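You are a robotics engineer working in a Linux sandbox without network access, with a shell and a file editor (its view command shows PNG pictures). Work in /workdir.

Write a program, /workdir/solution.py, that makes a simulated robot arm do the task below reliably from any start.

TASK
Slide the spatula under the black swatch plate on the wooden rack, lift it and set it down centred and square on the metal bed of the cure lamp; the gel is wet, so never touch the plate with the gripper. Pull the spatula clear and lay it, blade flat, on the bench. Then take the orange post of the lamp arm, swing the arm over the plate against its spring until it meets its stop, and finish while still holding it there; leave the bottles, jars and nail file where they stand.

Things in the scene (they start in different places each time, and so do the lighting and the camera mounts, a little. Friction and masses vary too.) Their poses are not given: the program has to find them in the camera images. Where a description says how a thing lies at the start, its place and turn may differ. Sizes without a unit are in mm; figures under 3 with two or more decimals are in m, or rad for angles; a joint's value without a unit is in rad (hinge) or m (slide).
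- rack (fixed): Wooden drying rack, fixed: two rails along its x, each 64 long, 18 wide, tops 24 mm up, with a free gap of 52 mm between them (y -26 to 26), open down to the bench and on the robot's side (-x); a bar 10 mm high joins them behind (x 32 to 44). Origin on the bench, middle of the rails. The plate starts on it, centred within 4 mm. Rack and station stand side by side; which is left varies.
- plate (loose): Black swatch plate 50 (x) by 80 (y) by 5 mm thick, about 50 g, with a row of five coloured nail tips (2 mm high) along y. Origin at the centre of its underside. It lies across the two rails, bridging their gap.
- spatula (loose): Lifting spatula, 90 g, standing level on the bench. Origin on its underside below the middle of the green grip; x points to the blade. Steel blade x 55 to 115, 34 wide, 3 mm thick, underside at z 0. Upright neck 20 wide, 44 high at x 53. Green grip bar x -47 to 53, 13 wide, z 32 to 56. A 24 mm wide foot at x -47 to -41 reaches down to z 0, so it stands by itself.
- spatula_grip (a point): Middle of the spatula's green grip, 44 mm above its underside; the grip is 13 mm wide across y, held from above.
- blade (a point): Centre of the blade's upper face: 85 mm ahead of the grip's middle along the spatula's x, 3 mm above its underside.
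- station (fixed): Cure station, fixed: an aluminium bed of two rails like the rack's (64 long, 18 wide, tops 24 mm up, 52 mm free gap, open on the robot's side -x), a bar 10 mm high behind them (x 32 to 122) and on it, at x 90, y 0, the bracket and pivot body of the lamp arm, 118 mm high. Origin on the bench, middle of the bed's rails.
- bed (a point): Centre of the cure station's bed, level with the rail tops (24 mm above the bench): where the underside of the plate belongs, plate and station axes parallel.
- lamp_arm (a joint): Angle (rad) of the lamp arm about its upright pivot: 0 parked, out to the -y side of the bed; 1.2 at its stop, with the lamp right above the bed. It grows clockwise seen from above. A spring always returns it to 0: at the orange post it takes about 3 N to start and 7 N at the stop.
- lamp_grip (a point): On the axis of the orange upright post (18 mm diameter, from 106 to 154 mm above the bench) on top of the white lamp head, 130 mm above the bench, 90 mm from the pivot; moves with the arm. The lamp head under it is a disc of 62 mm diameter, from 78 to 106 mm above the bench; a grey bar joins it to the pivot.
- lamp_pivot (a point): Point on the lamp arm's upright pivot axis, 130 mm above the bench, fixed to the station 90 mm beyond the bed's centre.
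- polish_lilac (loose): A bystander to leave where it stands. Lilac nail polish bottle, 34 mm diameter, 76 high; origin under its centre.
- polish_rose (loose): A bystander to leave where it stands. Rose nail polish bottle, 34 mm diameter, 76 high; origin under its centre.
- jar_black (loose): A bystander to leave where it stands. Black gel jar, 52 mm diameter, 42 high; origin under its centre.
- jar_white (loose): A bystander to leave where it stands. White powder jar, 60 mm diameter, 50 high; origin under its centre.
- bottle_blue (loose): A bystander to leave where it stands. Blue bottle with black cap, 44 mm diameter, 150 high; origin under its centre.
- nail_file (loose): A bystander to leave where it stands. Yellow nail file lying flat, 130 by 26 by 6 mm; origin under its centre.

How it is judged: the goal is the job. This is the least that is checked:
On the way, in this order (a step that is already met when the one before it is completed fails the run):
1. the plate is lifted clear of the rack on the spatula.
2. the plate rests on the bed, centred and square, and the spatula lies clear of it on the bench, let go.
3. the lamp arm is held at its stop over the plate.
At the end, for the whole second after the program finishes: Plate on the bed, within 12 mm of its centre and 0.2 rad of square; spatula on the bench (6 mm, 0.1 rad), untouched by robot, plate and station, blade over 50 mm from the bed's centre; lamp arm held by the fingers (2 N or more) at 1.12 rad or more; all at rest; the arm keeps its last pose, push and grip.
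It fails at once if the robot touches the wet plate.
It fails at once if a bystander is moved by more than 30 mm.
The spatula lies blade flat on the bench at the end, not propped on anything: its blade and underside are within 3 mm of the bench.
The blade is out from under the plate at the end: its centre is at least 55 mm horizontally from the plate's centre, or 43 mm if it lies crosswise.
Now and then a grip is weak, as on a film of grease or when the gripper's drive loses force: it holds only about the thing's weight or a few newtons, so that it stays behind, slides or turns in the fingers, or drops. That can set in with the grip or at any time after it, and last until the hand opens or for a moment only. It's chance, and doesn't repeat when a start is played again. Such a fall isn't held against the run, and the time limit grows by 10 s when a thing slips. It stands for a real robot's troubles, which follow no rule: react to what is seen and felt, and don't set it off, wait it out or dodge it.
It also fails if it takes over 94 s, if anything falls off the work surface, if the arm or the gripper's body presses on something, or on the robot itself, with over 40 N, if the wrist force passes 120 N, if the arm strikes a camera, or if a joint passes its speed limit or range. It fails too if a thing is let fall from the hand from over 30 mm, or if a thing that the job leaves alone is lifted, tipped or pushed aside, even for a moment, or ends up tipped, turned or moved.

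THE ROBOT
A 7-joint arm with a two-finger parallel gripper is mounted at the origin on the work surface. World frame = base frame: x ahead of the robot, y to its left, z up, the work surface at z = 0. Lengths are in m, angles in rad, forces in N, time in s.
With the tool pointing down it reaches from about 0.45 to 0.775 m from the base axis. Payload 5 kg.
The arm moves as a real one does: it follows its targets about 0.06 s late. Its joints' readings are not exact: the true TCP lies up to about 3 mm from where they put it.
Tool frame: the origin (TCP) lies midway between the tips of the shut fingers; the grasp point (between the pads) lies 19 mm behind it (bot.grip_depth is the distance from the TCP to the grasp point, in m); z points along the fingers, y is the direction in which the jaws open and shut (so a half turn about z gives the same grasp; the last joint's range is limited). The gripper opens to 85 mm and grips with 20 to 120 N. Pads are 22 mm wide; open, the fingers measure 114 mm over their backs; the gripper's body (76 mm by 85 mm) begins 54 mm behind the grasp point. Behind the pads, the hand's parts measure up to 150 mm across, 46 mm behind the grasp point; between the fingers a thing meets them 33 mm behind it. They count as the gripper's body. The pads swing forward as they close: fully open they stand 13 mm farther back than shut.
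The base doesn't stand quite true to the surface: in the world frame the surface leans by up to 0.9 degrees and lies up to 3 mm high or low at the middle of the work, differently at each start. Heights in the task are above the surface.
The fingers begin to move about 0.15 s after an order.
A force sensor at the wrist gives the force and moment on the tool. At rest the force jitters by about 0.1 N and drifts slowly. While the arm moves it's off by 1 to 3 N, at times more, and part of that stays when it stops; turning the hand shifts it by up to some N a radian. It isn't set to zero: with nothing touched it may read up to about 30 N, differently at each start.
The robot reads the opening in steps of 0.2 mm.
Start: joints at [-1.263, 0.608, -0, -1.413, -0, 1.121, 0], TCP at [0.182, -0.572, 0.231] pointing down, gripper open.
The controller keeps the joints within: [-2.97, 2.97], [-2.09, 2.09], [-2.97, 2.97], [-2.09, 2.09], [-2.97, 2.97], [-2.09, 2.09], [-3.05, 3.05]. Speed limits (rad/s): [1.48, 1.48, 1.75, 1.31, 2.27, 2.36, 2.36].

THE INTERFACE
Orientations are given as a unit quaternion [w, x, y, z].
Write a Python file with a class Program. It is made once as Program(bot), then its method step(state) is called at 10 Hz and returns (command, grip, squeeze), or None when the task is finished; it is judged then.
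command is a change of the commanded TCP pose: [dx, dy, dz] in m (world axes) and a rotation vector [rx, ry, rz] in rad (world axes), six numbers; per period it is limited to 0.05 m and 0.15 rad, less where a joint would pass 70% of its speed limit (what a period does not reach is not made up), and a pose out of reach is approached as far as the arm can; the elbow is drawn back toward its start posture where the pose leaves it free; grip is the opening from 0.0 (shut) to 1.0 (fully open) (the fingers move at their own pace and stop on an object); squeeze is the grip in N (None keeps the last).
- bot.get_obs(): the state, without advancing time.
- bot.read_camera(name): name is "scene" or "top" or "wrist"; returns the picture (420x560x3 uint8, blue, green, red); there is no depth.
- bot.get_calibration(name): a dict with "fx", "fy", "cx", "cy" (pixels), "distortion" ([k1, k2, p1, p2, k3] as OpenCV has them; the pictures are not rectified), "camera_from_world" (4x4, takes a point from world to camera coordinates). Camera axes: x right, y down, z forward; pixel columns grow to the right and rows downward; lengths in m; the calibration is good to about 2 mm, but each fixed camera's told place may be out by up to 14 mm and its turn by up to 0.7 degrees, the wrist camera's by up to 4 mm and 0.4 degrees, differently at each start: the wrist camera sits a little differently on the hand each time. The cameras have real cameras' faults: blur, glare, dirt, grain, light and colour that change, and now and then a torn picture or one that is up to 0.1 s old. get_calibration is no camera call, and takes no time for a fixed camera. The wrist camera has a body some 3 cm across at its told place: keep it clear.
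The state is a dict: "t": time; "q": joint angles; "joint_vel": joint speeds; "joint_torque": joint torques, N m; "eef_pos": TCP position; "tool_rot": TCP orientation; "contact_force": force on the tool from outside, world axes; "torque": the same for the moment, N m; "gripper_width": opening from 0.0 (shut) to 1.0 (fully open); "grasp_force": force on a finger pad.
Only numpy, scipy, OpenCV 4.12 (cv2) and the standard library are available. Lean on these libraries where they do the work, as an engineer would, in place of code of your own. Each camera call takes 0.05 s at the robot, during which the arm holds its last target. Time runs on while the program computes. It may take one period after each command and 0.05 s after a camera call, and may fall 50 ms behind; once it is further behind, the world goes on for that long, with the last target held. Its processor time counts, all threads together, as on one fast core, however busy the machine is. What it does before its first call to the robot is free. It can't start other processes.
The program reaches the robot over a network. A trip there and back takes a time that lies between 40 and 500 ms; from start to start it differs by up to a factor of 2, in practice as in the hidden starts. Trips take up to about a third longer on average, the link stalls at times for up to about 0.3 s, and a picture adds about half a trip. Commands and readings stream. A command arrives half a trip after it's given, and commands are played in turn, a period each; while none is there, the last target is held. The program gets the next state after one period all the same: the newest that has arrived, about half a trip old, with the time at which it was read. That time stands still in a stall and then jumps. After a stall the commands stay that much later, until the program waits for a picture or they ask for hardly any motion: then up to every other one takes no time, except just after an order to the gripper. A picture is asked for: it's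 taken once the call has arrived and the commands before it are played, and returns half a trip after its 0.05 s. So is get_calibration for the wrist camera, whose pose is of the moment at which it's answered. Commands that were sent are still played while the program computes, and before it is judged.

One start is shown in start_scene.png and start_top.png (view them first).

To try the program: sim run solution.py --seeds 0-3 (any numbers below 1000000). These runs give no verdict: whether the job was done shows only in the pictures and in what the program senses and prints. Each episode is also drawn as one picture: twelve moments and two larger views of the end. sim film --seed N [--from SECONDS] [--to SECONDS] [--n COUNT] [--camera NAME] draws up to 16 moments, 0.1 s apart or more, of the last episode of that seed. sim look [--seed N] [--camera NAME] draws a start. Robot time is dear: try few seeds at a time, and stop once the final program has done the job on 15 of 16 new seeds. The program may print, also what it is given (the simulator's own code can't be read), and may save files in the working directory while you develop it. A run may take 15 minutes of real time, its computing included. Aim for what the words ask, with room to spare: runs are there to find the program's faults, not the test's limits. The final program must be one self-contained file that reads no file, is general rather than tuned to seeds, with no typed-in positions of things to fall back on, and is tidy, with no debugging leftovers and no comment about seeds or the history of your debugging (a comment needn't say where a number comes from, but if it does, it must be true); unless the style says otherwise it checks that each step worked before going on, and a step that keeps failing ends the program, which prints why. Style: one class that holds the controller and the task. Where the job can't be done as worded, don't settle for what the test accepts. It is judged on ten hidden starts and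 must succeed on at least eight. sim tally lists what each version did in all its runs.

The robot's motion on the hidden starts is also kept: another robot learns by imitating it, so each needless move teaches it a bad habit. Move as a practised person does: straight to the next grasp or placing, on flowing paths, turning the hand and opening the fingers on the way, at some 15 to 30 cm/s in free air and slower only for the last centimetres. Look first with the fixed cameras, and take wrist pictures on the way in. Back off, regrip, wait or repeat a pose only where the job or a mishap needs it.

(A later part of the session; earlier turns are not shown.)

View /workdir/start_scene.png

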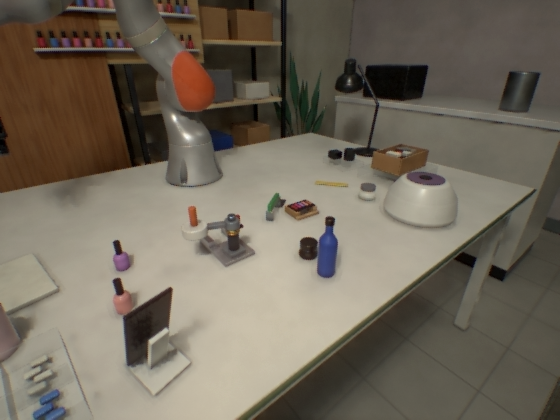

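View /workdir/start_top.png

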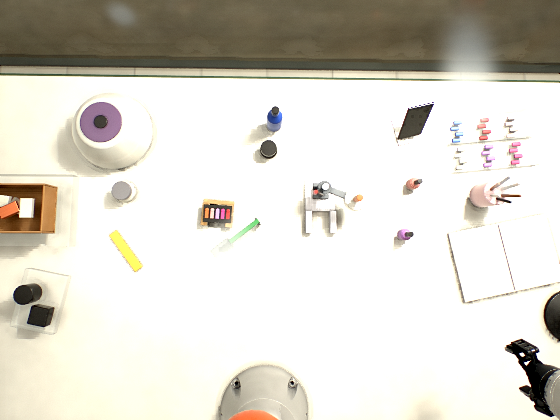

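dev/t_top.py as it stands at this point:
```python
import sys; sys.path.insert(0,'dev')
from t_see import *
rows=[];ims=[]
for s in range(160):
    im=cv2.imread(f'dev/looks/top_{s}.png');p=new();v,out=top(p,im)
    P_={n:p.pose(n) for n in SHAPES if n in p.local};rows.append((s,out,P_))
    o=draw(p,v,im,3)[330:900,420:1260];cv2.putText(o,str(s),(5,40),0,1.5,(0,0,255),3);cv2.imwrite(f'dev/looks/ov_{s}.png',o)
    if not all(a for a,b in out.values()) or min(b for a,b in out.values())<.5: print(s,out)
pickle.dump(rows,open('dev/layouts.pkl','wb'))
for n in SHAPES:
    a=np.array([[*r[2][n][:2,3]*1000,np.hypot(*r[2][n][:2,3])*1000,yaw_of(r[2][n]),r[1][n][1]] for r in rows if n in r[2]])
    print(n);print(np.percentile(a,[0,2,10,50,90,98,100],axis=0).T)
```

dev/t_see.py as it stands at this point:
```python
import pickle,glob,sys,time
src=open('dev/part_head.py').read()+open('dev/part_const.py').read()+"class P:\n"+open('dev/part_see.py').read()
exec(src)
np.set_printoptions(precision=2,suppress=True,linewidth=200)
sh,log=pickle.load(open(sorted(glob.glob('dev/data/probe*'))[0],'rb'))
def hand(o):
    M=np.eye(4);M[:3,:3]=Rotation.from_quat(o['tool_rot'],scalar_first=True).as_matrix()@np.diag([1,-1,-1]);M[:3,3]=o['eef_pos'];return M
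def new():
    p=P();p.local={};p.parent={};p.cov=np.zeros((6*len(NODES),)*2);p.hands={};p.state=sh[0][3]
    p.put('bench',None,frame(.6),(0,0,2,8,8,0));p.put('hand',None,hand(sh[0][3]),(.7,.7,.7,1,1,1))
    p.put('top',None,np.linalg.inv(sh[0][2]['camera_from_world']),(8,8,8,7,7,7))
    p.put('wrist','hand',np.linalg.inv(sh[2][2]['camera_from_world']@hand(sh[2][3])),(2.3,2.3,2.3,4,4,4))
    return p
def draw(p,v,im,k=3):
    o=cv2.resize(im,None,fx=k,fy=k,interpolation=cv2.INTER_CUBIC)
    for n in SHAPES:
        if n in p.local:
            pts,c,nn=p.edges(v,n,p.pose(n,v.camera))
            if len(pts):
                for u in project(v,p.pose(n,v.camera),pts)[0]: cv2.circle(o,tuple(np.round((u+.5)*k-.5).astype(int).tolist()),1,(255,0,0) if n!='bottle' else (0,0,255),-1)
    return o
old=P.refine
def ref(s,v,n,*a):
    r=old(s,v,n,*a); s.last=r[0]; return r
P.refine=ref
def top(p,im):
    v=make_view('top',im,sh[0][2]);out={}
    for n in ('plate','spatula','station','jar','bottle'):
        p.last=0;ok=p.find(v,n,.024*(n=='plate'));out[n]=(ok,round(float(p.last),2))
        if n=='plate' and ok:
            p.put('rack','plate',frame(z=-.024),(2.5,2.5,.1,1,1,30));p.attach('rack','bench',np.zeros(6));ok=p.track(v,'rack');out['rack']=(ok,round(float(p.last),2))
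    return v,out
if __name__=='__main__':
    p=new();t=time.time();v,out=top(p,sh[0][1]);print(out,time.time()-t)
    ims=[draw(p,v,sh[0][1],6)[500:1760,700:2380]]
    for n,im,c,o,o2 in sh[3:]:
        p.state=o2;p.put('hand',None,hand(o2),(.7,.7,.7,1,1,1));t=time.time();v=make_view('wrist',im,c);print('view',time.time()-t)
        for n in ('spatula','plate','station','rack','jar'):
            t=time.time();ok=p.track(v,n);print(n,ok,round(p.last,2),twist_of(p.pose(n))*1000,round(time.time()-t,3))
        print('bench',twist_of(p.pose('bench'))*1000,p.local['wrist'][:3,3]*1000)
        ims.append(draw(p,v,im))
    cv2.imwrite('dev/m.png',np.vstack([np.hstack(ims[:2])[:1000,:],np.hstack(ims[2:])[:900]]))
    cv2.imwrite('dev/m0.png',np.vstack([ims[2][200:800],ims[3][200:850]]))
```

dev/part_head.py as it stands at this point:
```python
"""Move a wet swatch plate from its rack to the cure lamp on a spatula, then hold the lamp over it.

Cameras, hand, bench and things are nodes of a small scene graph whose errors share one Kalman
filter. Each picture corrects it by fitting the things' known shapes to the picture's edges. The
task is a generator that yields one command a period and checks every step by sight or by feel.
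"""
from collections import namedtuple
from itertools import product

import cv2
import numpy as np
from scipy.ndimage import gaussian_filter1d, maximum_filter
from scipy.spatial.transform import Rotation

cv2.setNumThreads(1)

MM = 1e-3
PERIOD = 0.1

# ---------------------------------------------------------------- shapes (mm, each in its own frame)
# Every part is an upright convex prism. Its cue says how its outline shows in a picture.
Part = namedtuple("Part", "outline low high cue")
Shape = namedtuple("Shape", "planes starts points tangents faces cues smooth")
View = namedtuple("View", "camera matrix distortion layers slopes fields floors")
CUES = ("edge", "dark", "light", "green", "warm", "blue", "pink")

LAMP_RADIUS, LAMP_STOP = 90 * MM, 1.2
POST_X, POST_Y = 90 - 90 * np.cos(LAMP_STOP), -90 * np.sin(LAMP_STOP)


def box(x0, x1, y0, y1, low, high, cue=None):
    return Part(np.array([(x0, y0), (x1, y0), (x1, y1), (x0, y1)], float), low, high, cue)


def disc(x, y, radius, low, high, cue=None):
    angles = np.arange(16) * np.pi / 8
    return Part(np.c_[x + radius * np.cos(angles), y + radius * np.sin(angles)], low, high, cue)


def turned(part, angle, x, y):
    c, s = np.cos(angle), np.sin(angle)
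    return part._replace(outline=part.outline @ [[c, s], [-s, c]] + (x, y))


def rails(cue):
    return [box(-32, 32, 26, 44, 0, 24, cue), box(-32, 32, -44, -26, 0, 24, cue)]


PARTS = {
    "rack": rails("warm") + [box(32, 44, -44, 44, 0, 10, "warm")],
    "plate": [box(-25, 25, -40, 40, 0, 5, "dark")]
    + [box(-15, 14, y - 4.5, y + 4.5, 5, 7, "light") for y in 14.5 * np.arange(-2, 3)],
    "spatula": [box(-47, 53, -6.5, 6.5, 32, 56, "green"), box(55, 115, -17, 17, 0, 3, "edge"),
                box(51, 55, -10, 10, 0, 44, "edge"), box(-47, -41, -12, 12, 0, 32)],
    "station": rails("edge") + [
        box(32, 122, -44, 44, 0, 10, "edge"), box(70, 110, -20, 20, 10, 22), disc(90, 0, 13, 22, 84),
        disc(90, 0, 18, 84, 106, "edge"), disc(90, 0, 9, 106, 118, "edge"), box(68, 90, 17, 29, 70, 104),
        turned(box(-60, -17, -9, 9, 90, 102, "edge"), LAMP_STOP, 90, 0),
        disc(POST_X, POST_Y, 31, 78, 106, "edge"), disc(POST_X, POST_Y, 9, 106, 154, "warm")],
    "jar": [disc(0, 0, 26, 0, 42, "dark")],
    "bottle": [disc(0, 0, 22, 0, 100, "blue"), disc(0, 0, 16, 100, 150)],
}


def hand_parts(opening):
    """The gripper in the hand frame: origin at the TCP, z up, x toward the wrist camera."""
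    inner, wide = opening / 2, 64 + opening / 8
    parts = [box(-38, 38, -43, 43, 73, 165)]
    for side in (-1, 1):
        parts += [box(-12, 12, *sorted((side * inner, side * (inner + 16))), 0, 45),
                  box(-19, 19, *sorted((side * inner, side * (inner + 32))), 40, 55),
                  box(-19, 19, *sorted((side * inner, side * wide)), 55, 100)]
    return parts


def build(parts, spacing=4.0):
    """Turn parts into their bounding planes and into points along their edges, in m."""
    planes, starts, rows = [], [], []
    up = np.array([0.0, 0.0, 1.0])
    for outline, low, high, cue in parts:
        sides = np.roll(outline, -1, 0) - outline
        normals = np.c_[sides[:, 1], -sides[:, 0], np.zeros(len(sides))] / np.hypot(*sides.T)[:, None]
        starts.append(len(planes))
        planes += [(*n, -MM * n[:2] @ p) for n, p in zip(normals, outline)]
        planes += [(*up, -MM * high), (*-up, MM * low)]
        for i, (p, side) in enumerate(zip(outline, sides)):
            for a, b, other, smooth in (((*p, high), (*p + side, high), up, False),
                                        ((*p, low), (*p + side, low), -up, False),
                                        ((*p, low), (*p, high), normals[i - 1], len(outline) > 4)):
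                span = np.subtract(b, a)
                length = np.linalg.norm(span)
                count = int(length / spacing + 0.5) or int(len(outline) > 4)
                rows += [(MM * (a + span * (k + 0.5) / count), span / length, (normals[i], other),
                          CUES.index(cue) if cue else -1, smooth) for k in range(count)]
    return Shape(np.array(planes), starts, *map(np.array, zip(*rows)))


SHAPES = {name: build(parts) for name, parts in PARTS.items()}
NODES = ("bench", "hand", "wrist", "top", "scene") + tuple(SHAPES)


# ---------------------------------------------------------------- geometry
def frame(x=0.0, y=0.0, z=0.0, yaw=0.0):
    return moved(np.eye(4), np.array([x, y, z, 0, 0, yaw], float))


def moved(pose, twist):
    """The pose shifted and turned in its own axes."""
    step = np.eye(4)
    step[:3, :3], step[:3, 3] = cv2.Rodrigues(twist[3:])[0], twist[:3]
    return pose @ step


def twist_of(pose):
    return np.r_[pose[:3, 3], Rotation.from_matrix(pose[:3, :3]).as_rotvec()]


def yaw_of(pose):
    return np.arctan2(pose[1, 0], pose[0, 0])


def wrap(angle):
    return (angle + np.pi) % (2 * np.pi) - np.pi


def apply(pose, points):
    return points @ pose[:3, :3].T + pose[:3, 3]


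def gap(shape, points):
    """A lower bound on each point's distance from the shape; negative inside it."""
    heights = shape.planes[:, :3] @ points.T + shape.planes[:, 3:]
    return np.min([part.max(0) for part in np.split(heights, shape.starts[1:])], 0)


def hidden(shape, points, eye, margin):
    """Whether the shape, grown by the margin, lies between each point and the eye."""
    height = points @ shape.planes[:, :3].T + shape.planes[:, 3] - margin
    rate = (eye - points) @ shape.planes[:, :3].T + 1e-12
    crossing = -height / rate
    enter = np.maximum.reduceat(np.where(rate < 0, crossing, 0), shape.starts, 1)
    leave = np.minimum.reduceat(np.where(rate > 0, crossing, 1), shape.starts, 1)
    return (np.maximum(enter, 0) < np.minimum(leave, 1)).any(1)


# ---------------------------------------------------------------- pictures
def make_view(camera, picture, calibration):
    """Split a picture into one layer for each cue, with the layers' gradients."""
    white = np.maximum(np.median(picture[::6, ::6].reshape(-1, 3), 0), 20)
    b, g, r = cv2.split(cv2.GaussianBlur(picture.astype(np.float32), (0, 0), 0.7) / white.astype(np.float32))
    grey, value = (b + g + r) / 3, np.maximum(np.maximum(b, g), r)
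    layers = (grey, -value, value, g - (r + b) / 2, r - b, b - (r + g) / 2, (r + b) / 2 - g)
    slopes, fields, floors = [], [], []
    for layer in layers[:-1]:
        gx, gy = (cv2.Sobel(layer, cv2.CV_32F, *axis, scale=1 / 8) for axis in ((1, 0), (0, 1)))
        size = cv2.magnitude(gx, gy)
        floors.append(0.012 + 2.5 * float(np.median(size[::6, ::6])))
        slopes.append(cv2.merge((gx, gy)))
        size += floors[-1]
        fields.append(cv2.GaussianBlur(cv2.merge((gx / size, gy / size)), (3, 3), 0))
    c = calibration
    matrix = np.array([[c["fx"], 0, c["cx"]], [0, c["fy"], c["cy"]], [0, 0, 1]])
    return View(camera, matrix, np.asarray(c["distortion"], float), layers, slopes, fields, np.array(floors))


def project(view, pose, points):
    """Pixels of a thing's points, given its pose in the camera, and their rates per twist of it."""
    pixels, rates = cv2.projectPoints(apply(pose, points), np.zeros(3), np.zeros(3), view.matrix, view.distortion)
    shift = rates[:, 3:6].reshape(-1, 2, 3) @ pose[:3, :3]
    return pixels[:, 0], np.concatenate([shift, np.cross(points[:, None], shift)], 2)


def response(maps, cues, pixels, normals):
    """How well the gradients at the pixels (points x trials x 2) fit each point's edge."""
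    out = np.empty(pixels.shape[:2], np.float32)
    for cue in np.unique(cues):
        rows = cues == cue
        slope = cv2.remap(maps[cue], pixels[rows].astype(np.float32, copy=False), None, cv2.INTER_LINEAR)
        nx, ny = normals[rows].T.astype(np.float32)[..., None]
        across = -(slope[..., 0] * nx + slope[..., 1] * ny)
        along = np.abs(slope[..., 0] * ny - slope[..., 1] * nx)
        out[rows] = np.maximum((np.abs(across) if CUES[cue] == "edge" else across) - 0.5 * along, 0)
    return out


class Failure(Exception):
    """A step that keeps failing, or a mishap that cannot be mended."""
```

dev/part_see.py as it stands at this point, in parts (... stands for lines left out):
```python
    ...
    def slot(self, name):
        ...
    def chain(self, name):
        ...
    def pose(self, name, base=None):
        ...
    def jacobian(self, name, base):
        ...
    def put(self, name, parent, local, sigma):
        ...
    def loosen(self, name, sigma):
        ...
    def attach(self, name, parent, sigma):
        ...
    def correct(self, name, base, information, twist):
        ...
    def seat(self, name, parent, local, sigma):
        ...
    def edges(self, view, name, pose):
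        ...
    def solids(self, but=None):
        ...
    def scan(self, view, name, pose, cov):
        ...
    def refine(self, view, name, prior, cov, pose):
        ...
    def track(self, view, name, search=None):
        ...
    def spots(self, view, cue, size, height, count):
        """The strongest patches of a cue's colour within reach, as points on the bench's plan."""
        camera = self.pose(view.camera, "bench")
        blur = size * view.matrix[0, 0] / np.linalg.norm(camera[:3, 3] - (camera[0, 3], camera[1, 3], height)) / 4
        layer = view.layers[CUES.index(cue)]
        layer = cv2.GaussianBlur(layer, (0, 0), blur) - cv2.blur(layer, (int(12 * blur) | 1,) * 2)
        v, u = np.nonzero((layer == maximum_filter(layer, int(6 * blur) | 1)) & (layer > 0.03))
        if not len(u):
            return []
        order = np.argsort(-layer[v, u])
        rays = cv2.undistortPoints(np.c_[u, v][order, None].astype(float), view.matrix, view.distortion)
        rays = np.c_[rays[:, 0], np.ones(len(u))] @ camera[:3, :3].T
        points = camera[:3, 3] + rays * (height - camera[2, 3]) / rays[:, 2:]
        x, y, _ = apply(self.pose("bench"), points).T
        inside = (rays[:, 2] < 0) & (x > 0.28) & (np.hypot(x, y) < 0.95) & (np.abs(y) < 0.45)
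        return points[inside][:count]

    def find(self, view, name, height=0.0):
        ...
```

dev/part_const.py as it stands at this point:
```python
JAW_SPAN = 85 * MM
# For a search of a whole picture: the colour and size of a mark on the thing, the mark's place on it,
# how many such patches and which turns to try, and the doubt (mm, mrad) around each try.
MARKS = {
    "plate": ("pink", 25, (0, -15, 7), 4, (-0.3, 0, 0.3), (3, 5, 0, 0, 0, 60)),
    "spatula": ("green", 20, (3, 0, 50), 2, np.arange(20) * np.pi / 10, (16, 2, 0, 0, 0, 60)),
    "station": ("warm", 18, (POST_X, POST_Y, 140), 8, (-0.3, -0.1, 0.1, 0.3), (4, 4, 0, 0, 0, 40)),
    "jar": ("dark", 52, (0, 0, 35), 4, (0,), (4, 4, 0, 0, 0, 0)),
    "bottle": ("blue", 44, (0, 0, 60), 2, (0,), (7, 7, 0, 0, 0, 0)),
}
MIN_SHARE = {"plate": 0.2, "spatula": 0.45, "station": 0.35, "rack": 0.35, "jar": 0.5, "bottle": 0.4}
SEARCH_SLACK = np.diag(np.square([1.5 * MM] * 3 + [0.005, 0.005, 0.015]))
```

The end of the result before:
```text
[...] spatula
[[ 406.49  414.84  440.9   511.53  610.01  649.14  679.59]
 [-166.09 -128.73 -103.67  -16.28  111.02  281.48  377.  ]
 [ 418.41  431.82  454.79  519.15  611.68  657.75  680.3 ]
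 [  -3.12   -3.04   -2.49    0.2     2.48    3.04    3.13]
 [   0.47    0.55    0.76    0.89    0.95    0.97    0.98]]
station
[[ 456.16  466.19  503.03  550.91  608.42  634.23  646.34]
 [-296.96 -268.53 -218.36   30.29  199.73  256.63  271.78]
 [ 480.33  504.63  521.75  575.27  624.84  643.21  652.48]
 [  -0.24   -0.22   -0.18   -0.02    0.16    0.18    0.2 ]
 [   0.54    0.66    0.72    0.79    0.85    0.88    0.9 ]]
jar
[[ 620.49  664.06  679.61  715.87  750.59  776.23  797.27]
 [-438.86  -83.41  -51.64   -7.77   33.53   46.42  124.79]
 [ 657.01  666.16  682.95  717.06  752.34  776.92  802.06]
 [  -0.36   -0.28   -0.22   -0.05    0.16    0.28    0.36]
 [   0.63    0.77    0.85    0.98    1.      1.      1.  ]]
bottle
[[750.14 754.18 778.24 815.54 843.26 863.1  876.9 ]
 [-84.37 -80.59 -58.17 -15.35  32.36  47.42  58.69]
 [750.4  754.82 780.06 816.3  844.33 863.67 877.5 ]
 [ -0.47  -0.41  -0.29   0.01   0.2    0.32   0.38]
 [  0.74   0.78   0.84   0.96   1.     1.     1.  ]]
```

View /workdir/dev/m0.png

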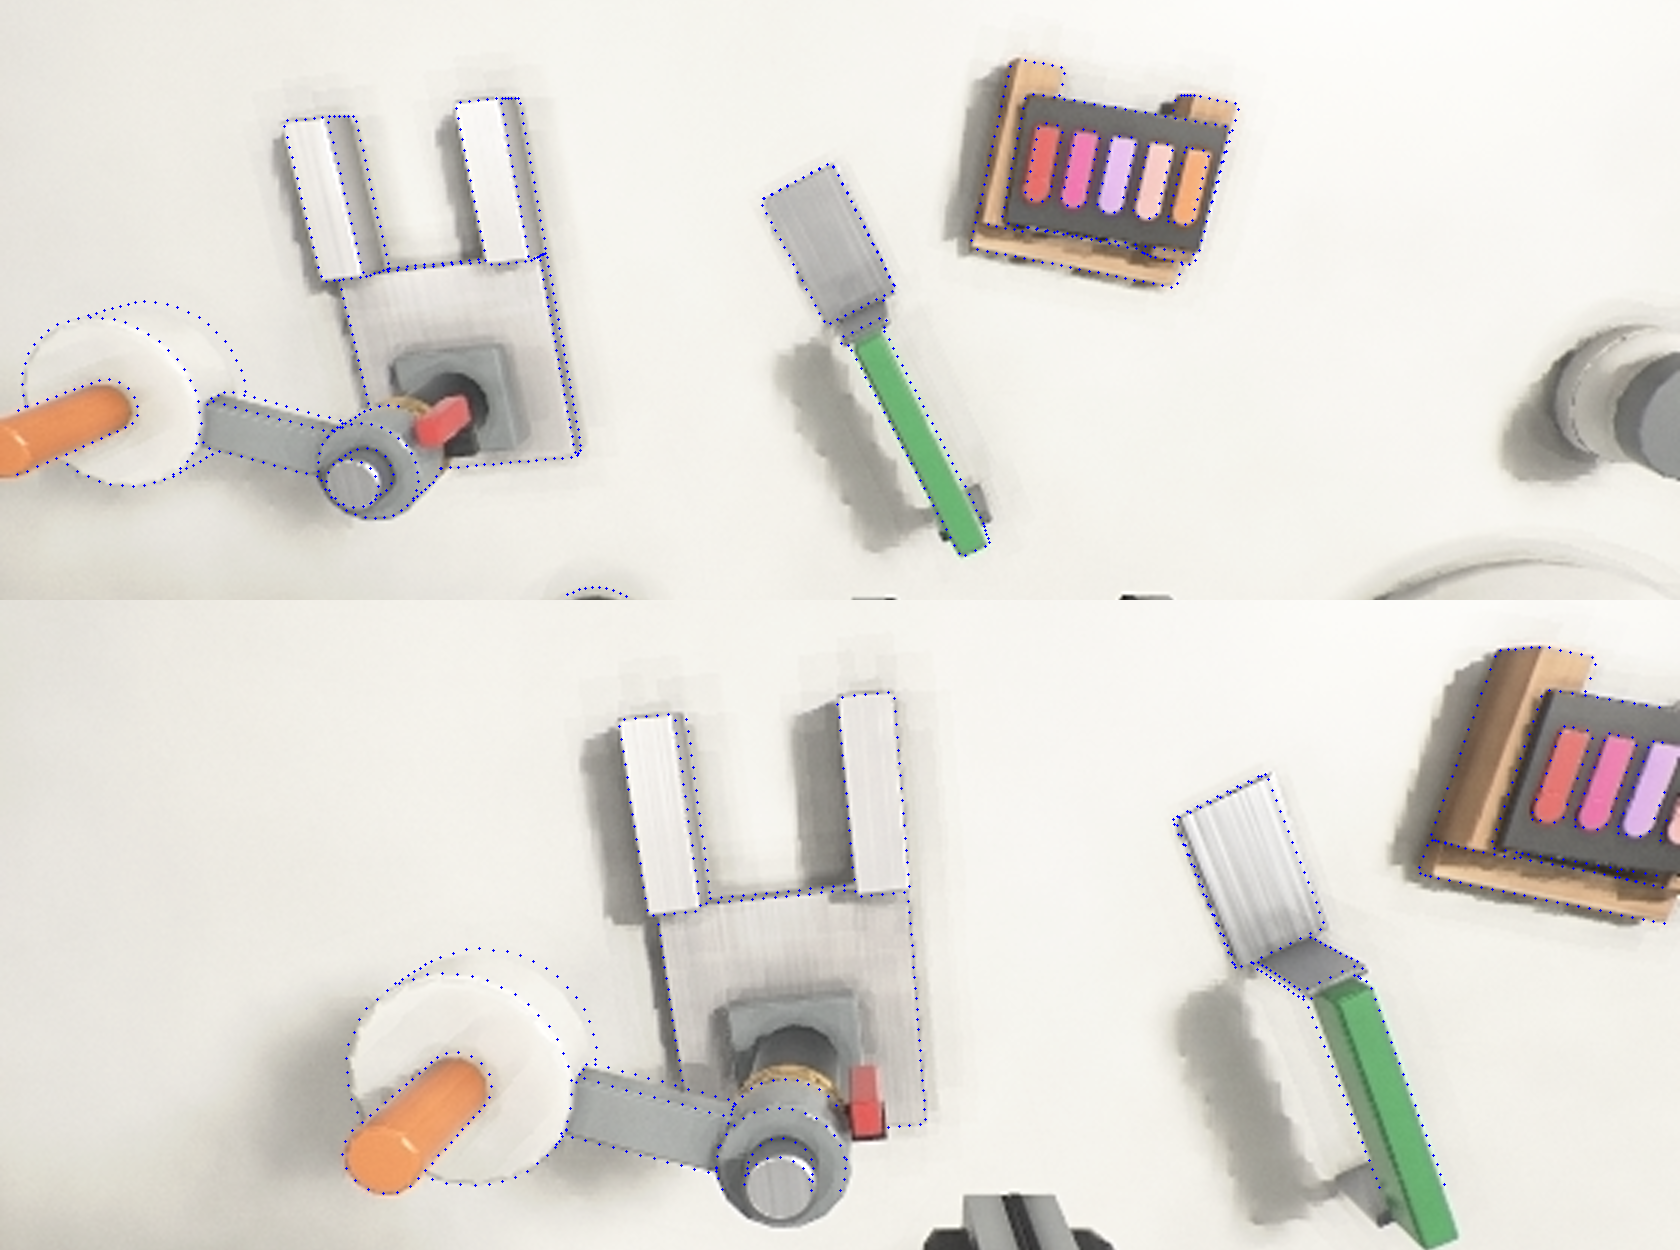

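```bash
cd /workdir; python3 -c "
import cv2,numpy as np,pickle
rows=pickle.load(open('dev/layouts.pkl','rb'))
print(sorted((r[1]['spatula'][1],r[0]) for r in rows)[:14])
print([(r[0],r[2]['spatula'][:2,3].round(2)) for r in rows if 'spatula' in r[2] and abs(r[2]['spatula'][1,3])>.18])
print([(r[0],r[2]['jar'][:2,3].round(2)) for r in rows if 'jar' in r[2] and abs(r[2]['jar'][1,3])>.1])
c=[cv2.resize(cv2.imread(f'dev/looks/ov_{s}.png'),None,fx=.75,fy=.75,interpolation=cv2.INTER_AREA) for s in (10,55,90,131,152,123,140,9,11)]
cv2.imwrite('dev/m.png',np.vstack([np.hstack(c[r*3:r*3+3]) for r in range(3)]))
"
```

View /workdir/dev/m.png

```text
[(0.32, 152), (0.39, 10), (0.39, 55), (0.47, 90), (0.47, 131), (0.54, 56), (0.55, 87), (0.57, 113), (0.57, 153), (0.58, 35), (0.61, 76), (0.61, 93), (0.62, 143), (0.63, 71)]
[(35, array([0.41, 0.36])), (90, array([0.42, 0.38])), (113, array([0.43, 0.3 ])), (131, array([0.45, 0.38]))]
[(39, array([ 0.62, -0.44])), (84, array([0.68, 0.12])), (110, array([ 0.67, -0.16])), (139, array([0.73, 0.11]))]
```

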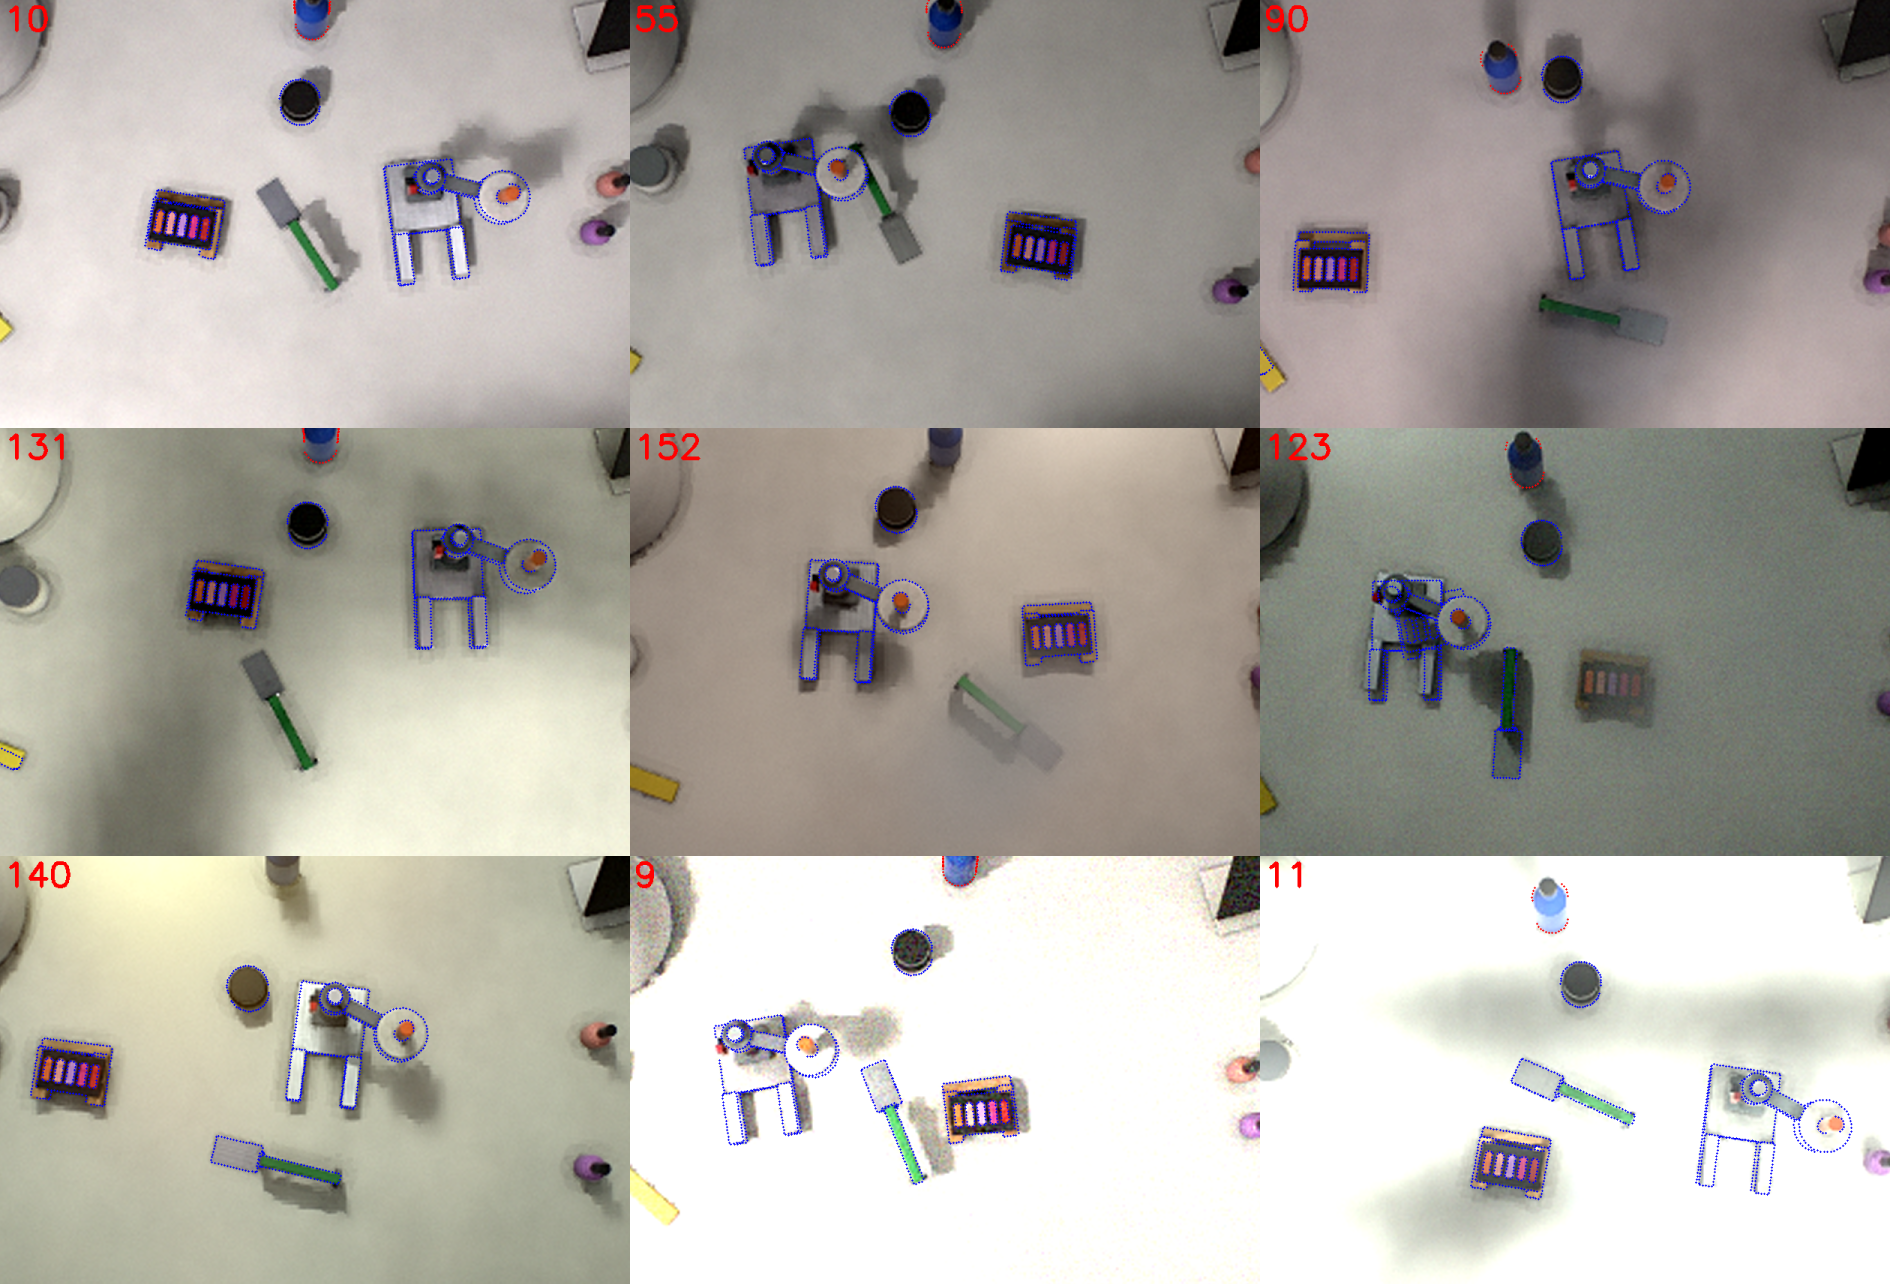

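```bash
cd /workdir; python3 - <<'E'
import re
p='dev/part_head.py';s=open(p).read()
s=s.replace("g - (r + b) / 2, r - b, b - (r + g) / 2,","g - np.maximum(r, b), r - (g + b) / 2, b - (r + g) / 2,")
s=s.replace("""        parts += [box(-12, 12, *sorted((side * inner, side * (inner + 16))), 0, 45),
                  box(-19, 19, *sorted((side * inner, side * (inner + 32))), 40, 55),
                  box(-19, 19, *sorted((side * inner, side * wide)), 55, 100)]""","""        parts += [box(-12, 12, *sorted((side * inner, side * (inner + 16))), 0, 42),
                  box(-19, 19, *sorted((side * inner, side * (inner + 36))), 42, 62),
                  box(-19, 19, *sorted((side * inner, side * wide)), 62, 110)]""")
open(p,'w').write(s)
p='dev/part_see.py';s=open(p).read()
s=s.replace("(layer > 0.03)","(layer > 0.01)")
open(p,'w').write(s)
p='dev/part_const.py';s=open(p).read()
s=s.replace('"plate": 0.2,','"plate": 0.5,').replace("(0, -15, 7), 4,","(0, -15, 7), 7,").replace("140), 8,","140), 6,")
open(p,'w').write(s)
E
OMP_NUM_THREADS=1 python3 dev/t_top.py | head -20
cat > dev/t_lay.py <<'E'
import sys; sys.path.insert(0,'dev')
from t_see import *
rows=pickle.load(open('dev/layouts.pkl','rb'))
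H=build(hand_parts(36),8).points;cam=np.array([[.0788,.0226,.143]])
n=0
for s,out,Q in rows:
    if not all(k in Q for k in ('rack','spatula','station')): continue
    res=[];rr=[]
    for gx in (30,15,0,-15,-30):
        T=Q['spatula']@frame(gx*MM,0,.030)
        c=[(min(gap(SHAPES[k],apply(np.linalg.inv(Q[k])@T,H)).min(),gap(SHAPES[k],apply(np.linalg.inv(Q[k])@T,cam)).min()-.018),k) for k in Q if k not in('spatula',)]
        res.append(min(c));rr.append(np.hypot(*T[:2,3]))
    if res[0][0]<.01 or rr[0]<.425: n+=1;print(s,[(round(a*1000),b[:4]) for a,b in res],np.array(rr)*1000,'rack r %.0f st r %.0f'%tuple(1000*np.hypot(*Q[k][:2,3]) for k in('rack','station')))
print(n)
c=[cv2.resize(cv2.imread(f'dev/looks/ov_{s}.png')[100:,60:-60],None,fx=.33,fy=.33,interpolation=cv2.INTER_AREA) for s in range(160)]
for k in range(2): cv2.imwrite(f'dev/m{k}.png',np.vstack([np.hstack(c[k*80+r*8:k*80+r*8+8]) for r in range(10)]))
E
python3 dev/t_lay.py
```

View /workdir/dev/m0.png

View /workdir/dev/m1.png

```text
113 {'plate': (True, 0.99), 'rack': (True, 0.84), 'spatula': (False, 0.27), 'station': (True, 0.75), 'jar': (True, 0.79), 'bottle': (True, 0.97)}
140 {'plate': (True, 0.94), 'rack': (True, 0.88), 'spatula': (True, 0.82), 'station': (True, 0.9), 'jar': (True, 1.0), 'bottle': (False, 0.31)}
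152 {'plate': (True, 0.94), 'rack': (True, 0.89), 'spatula': (True, 0.83), 'station': (True, 0.79), 'jar': (True, 0.83), 'bottle': (False, 0.14)}
rack
[[ 455.92  476.04  494.83  548.14  612.27  639.83  684.56]
 [-297.29 -279.06 -234.44  -53.2   234.87  264.95  281.06]
 [ 459.36  487.95  521.41  576.82  641.35  682.    713.31]
 [  -0.23   -0.21   -0.18   -0.03    0.15    0.19    0.21]
 [   0.71    0.73    0.78    0.86    0.92    0.94    0.96]]
plate
[[ 454.11  474.26  495.02  548.91  612.37  640.54  683.33]
 [-294.96 -278.52 -234.74  -51.25  233.36  265.22  284.  ]
 [ 460.75  485.79  520.38  578.8   639.71  680.92  714.06]
 [  -0.25   -0.22   -0.18   -0.03    0.15    0.19    0.24]
 [   0.83    0.84    0.89    0.94    0.99    1.      1.  ]]
spatula
[[ 406.94  418.13  449.9   513.24  611.72  649.34  679.67]
 [-195.62 -131.7  -103.85  -19.8    83.7   128.19  164.32]
 [ 418.56  432.    454.37  517.77  616.5   657.55  680.37]
 [  -3.12   -3.04   -2.53    0.14    2.44    3.04    3.13]
5 [(-8, 'stat'), (-3, 'stat'), (3, 'stat'), (14, 'jar'), (13, 'jar')] [612.74 626.68 640.67 654.71 668.79] rack r 556 st r 568
13 [(-14, 'stat'), (-8, 'stat'), (3, 'stat'), (13, 'stat'), (25, 'stat')] [561.92 575.64 589.41 603.25 617.14] rack r 503 st r 559
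22 [(-14, 'stat'), (-14, 'stat'), (-14, 'stat'), (-11, 'stat'), (-3, 'stat')] [600.13 585.15 570.17 555.2  540.22] rack r 535 st r 547
37 [(-4, 'stat'), (-13, 'stat'), (-14, 'stat'), (-14, 'stat'), (-14, 'stat')] [514.74 529.48 544.24 559.01 573.79] rack r 590 st r 531
55 [(-9, 'stat'), (-14, 'stat'), (-14, 'stat'), (-14, 'stat'), (-14, 'stat')] [597.93 611.95 626.02 640.13 654.27] rack r 551 st r 577
60 [(7, 'rack'), (11, 'rack'), (19, 'rack'), (27, 'rack'), (35, 'rack')] [558.64 570.14 581.79 593.59 605.54] rack r 624 st r 643
64 [(0, 'stat'), (10, 'stat'), (11, 'stat'), (19, 'stat'), (29, 'stat')] [538.93 524.52 510.15 495.81 481.51] rack r 521 st r 553
66 [(9, 'rack'), (9, 'rack'), (12, 'rack'), (24, 'rack'), (24, 'stat')] [583.97 574.12 564.49 555.11 545.97] rack r 524 st r 563
68 [(6, 'rack'), (7, 'rack'), (17, 'rack'), (20, 'rack'), (34, 'rack')] [583.18 598.17 613.16 628.15 643.14] rack r 550 st r 640
74 [(-4, 'stat'), (4, 'stat'), (14, 'stat'), (28, 'stat'), (40, 'stat')] [579.24 564.64 550.06 535.49 520.96] rack r 531 st r 597
78 [(-6, 'stat'), (-6, 'stat'), (-5, 'stat'), (3, 'stat'), (14, 'stat')] [510.76 503.23 496.05 489.22 482.76] rack r 525 st r 575
79 [(6, 'stat'), (6, 'stat'), (6, 'stat'), (6, 'stat'), (14, 'stat')] [494.05 493.99 494.38 495.22 496.52] rack r 493 st r 568
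82 [(-14, 'stat'), (-14, 'stat'), (-14, 'stat'), (-6, 'stat'), (-3, 'stat')] [582.37 569.32 556.36 543.52 530.79] rack r 521 st r 578
94 [(8, 'stat'), (21, 'stat'), (35, 'stat'), (49, 'stat'), (35, 'jar')] [610.1  618.94 628.01 637.3  646.8 ] rack r 533 st r 592
130 [(-3, 'stat'), (-14, 'stat'), (-14, 'stat'), (-14, 'stat'), (-14, 'stat')] [482.4  497.33 512.27 527.21 542.15] rack r 523 st r 489
134 [(-7, 'stat'), (-14, 'stat'), (-14, 'stat'), (-14, 'stat'), (-13, 'stat')] [544.58 559.29 574.03 588.77 603.53] rack r 527 st r 514
148 [(-12, 'stat'), (-3, 'stat'), (0, 'stat'), (1, 'stat'), (1, 'stat')] [544.23 530.89 517.65 504.5  491.46] rack r 536 st r 525
156 [(-3, 'stat'), (11, 'stat'), (6, 'stat'), (6, 'stat'), (6, 'stat')] [456.87 445.74 434.83 424.18 413.8 ] rack r 535 st r 480
18
```

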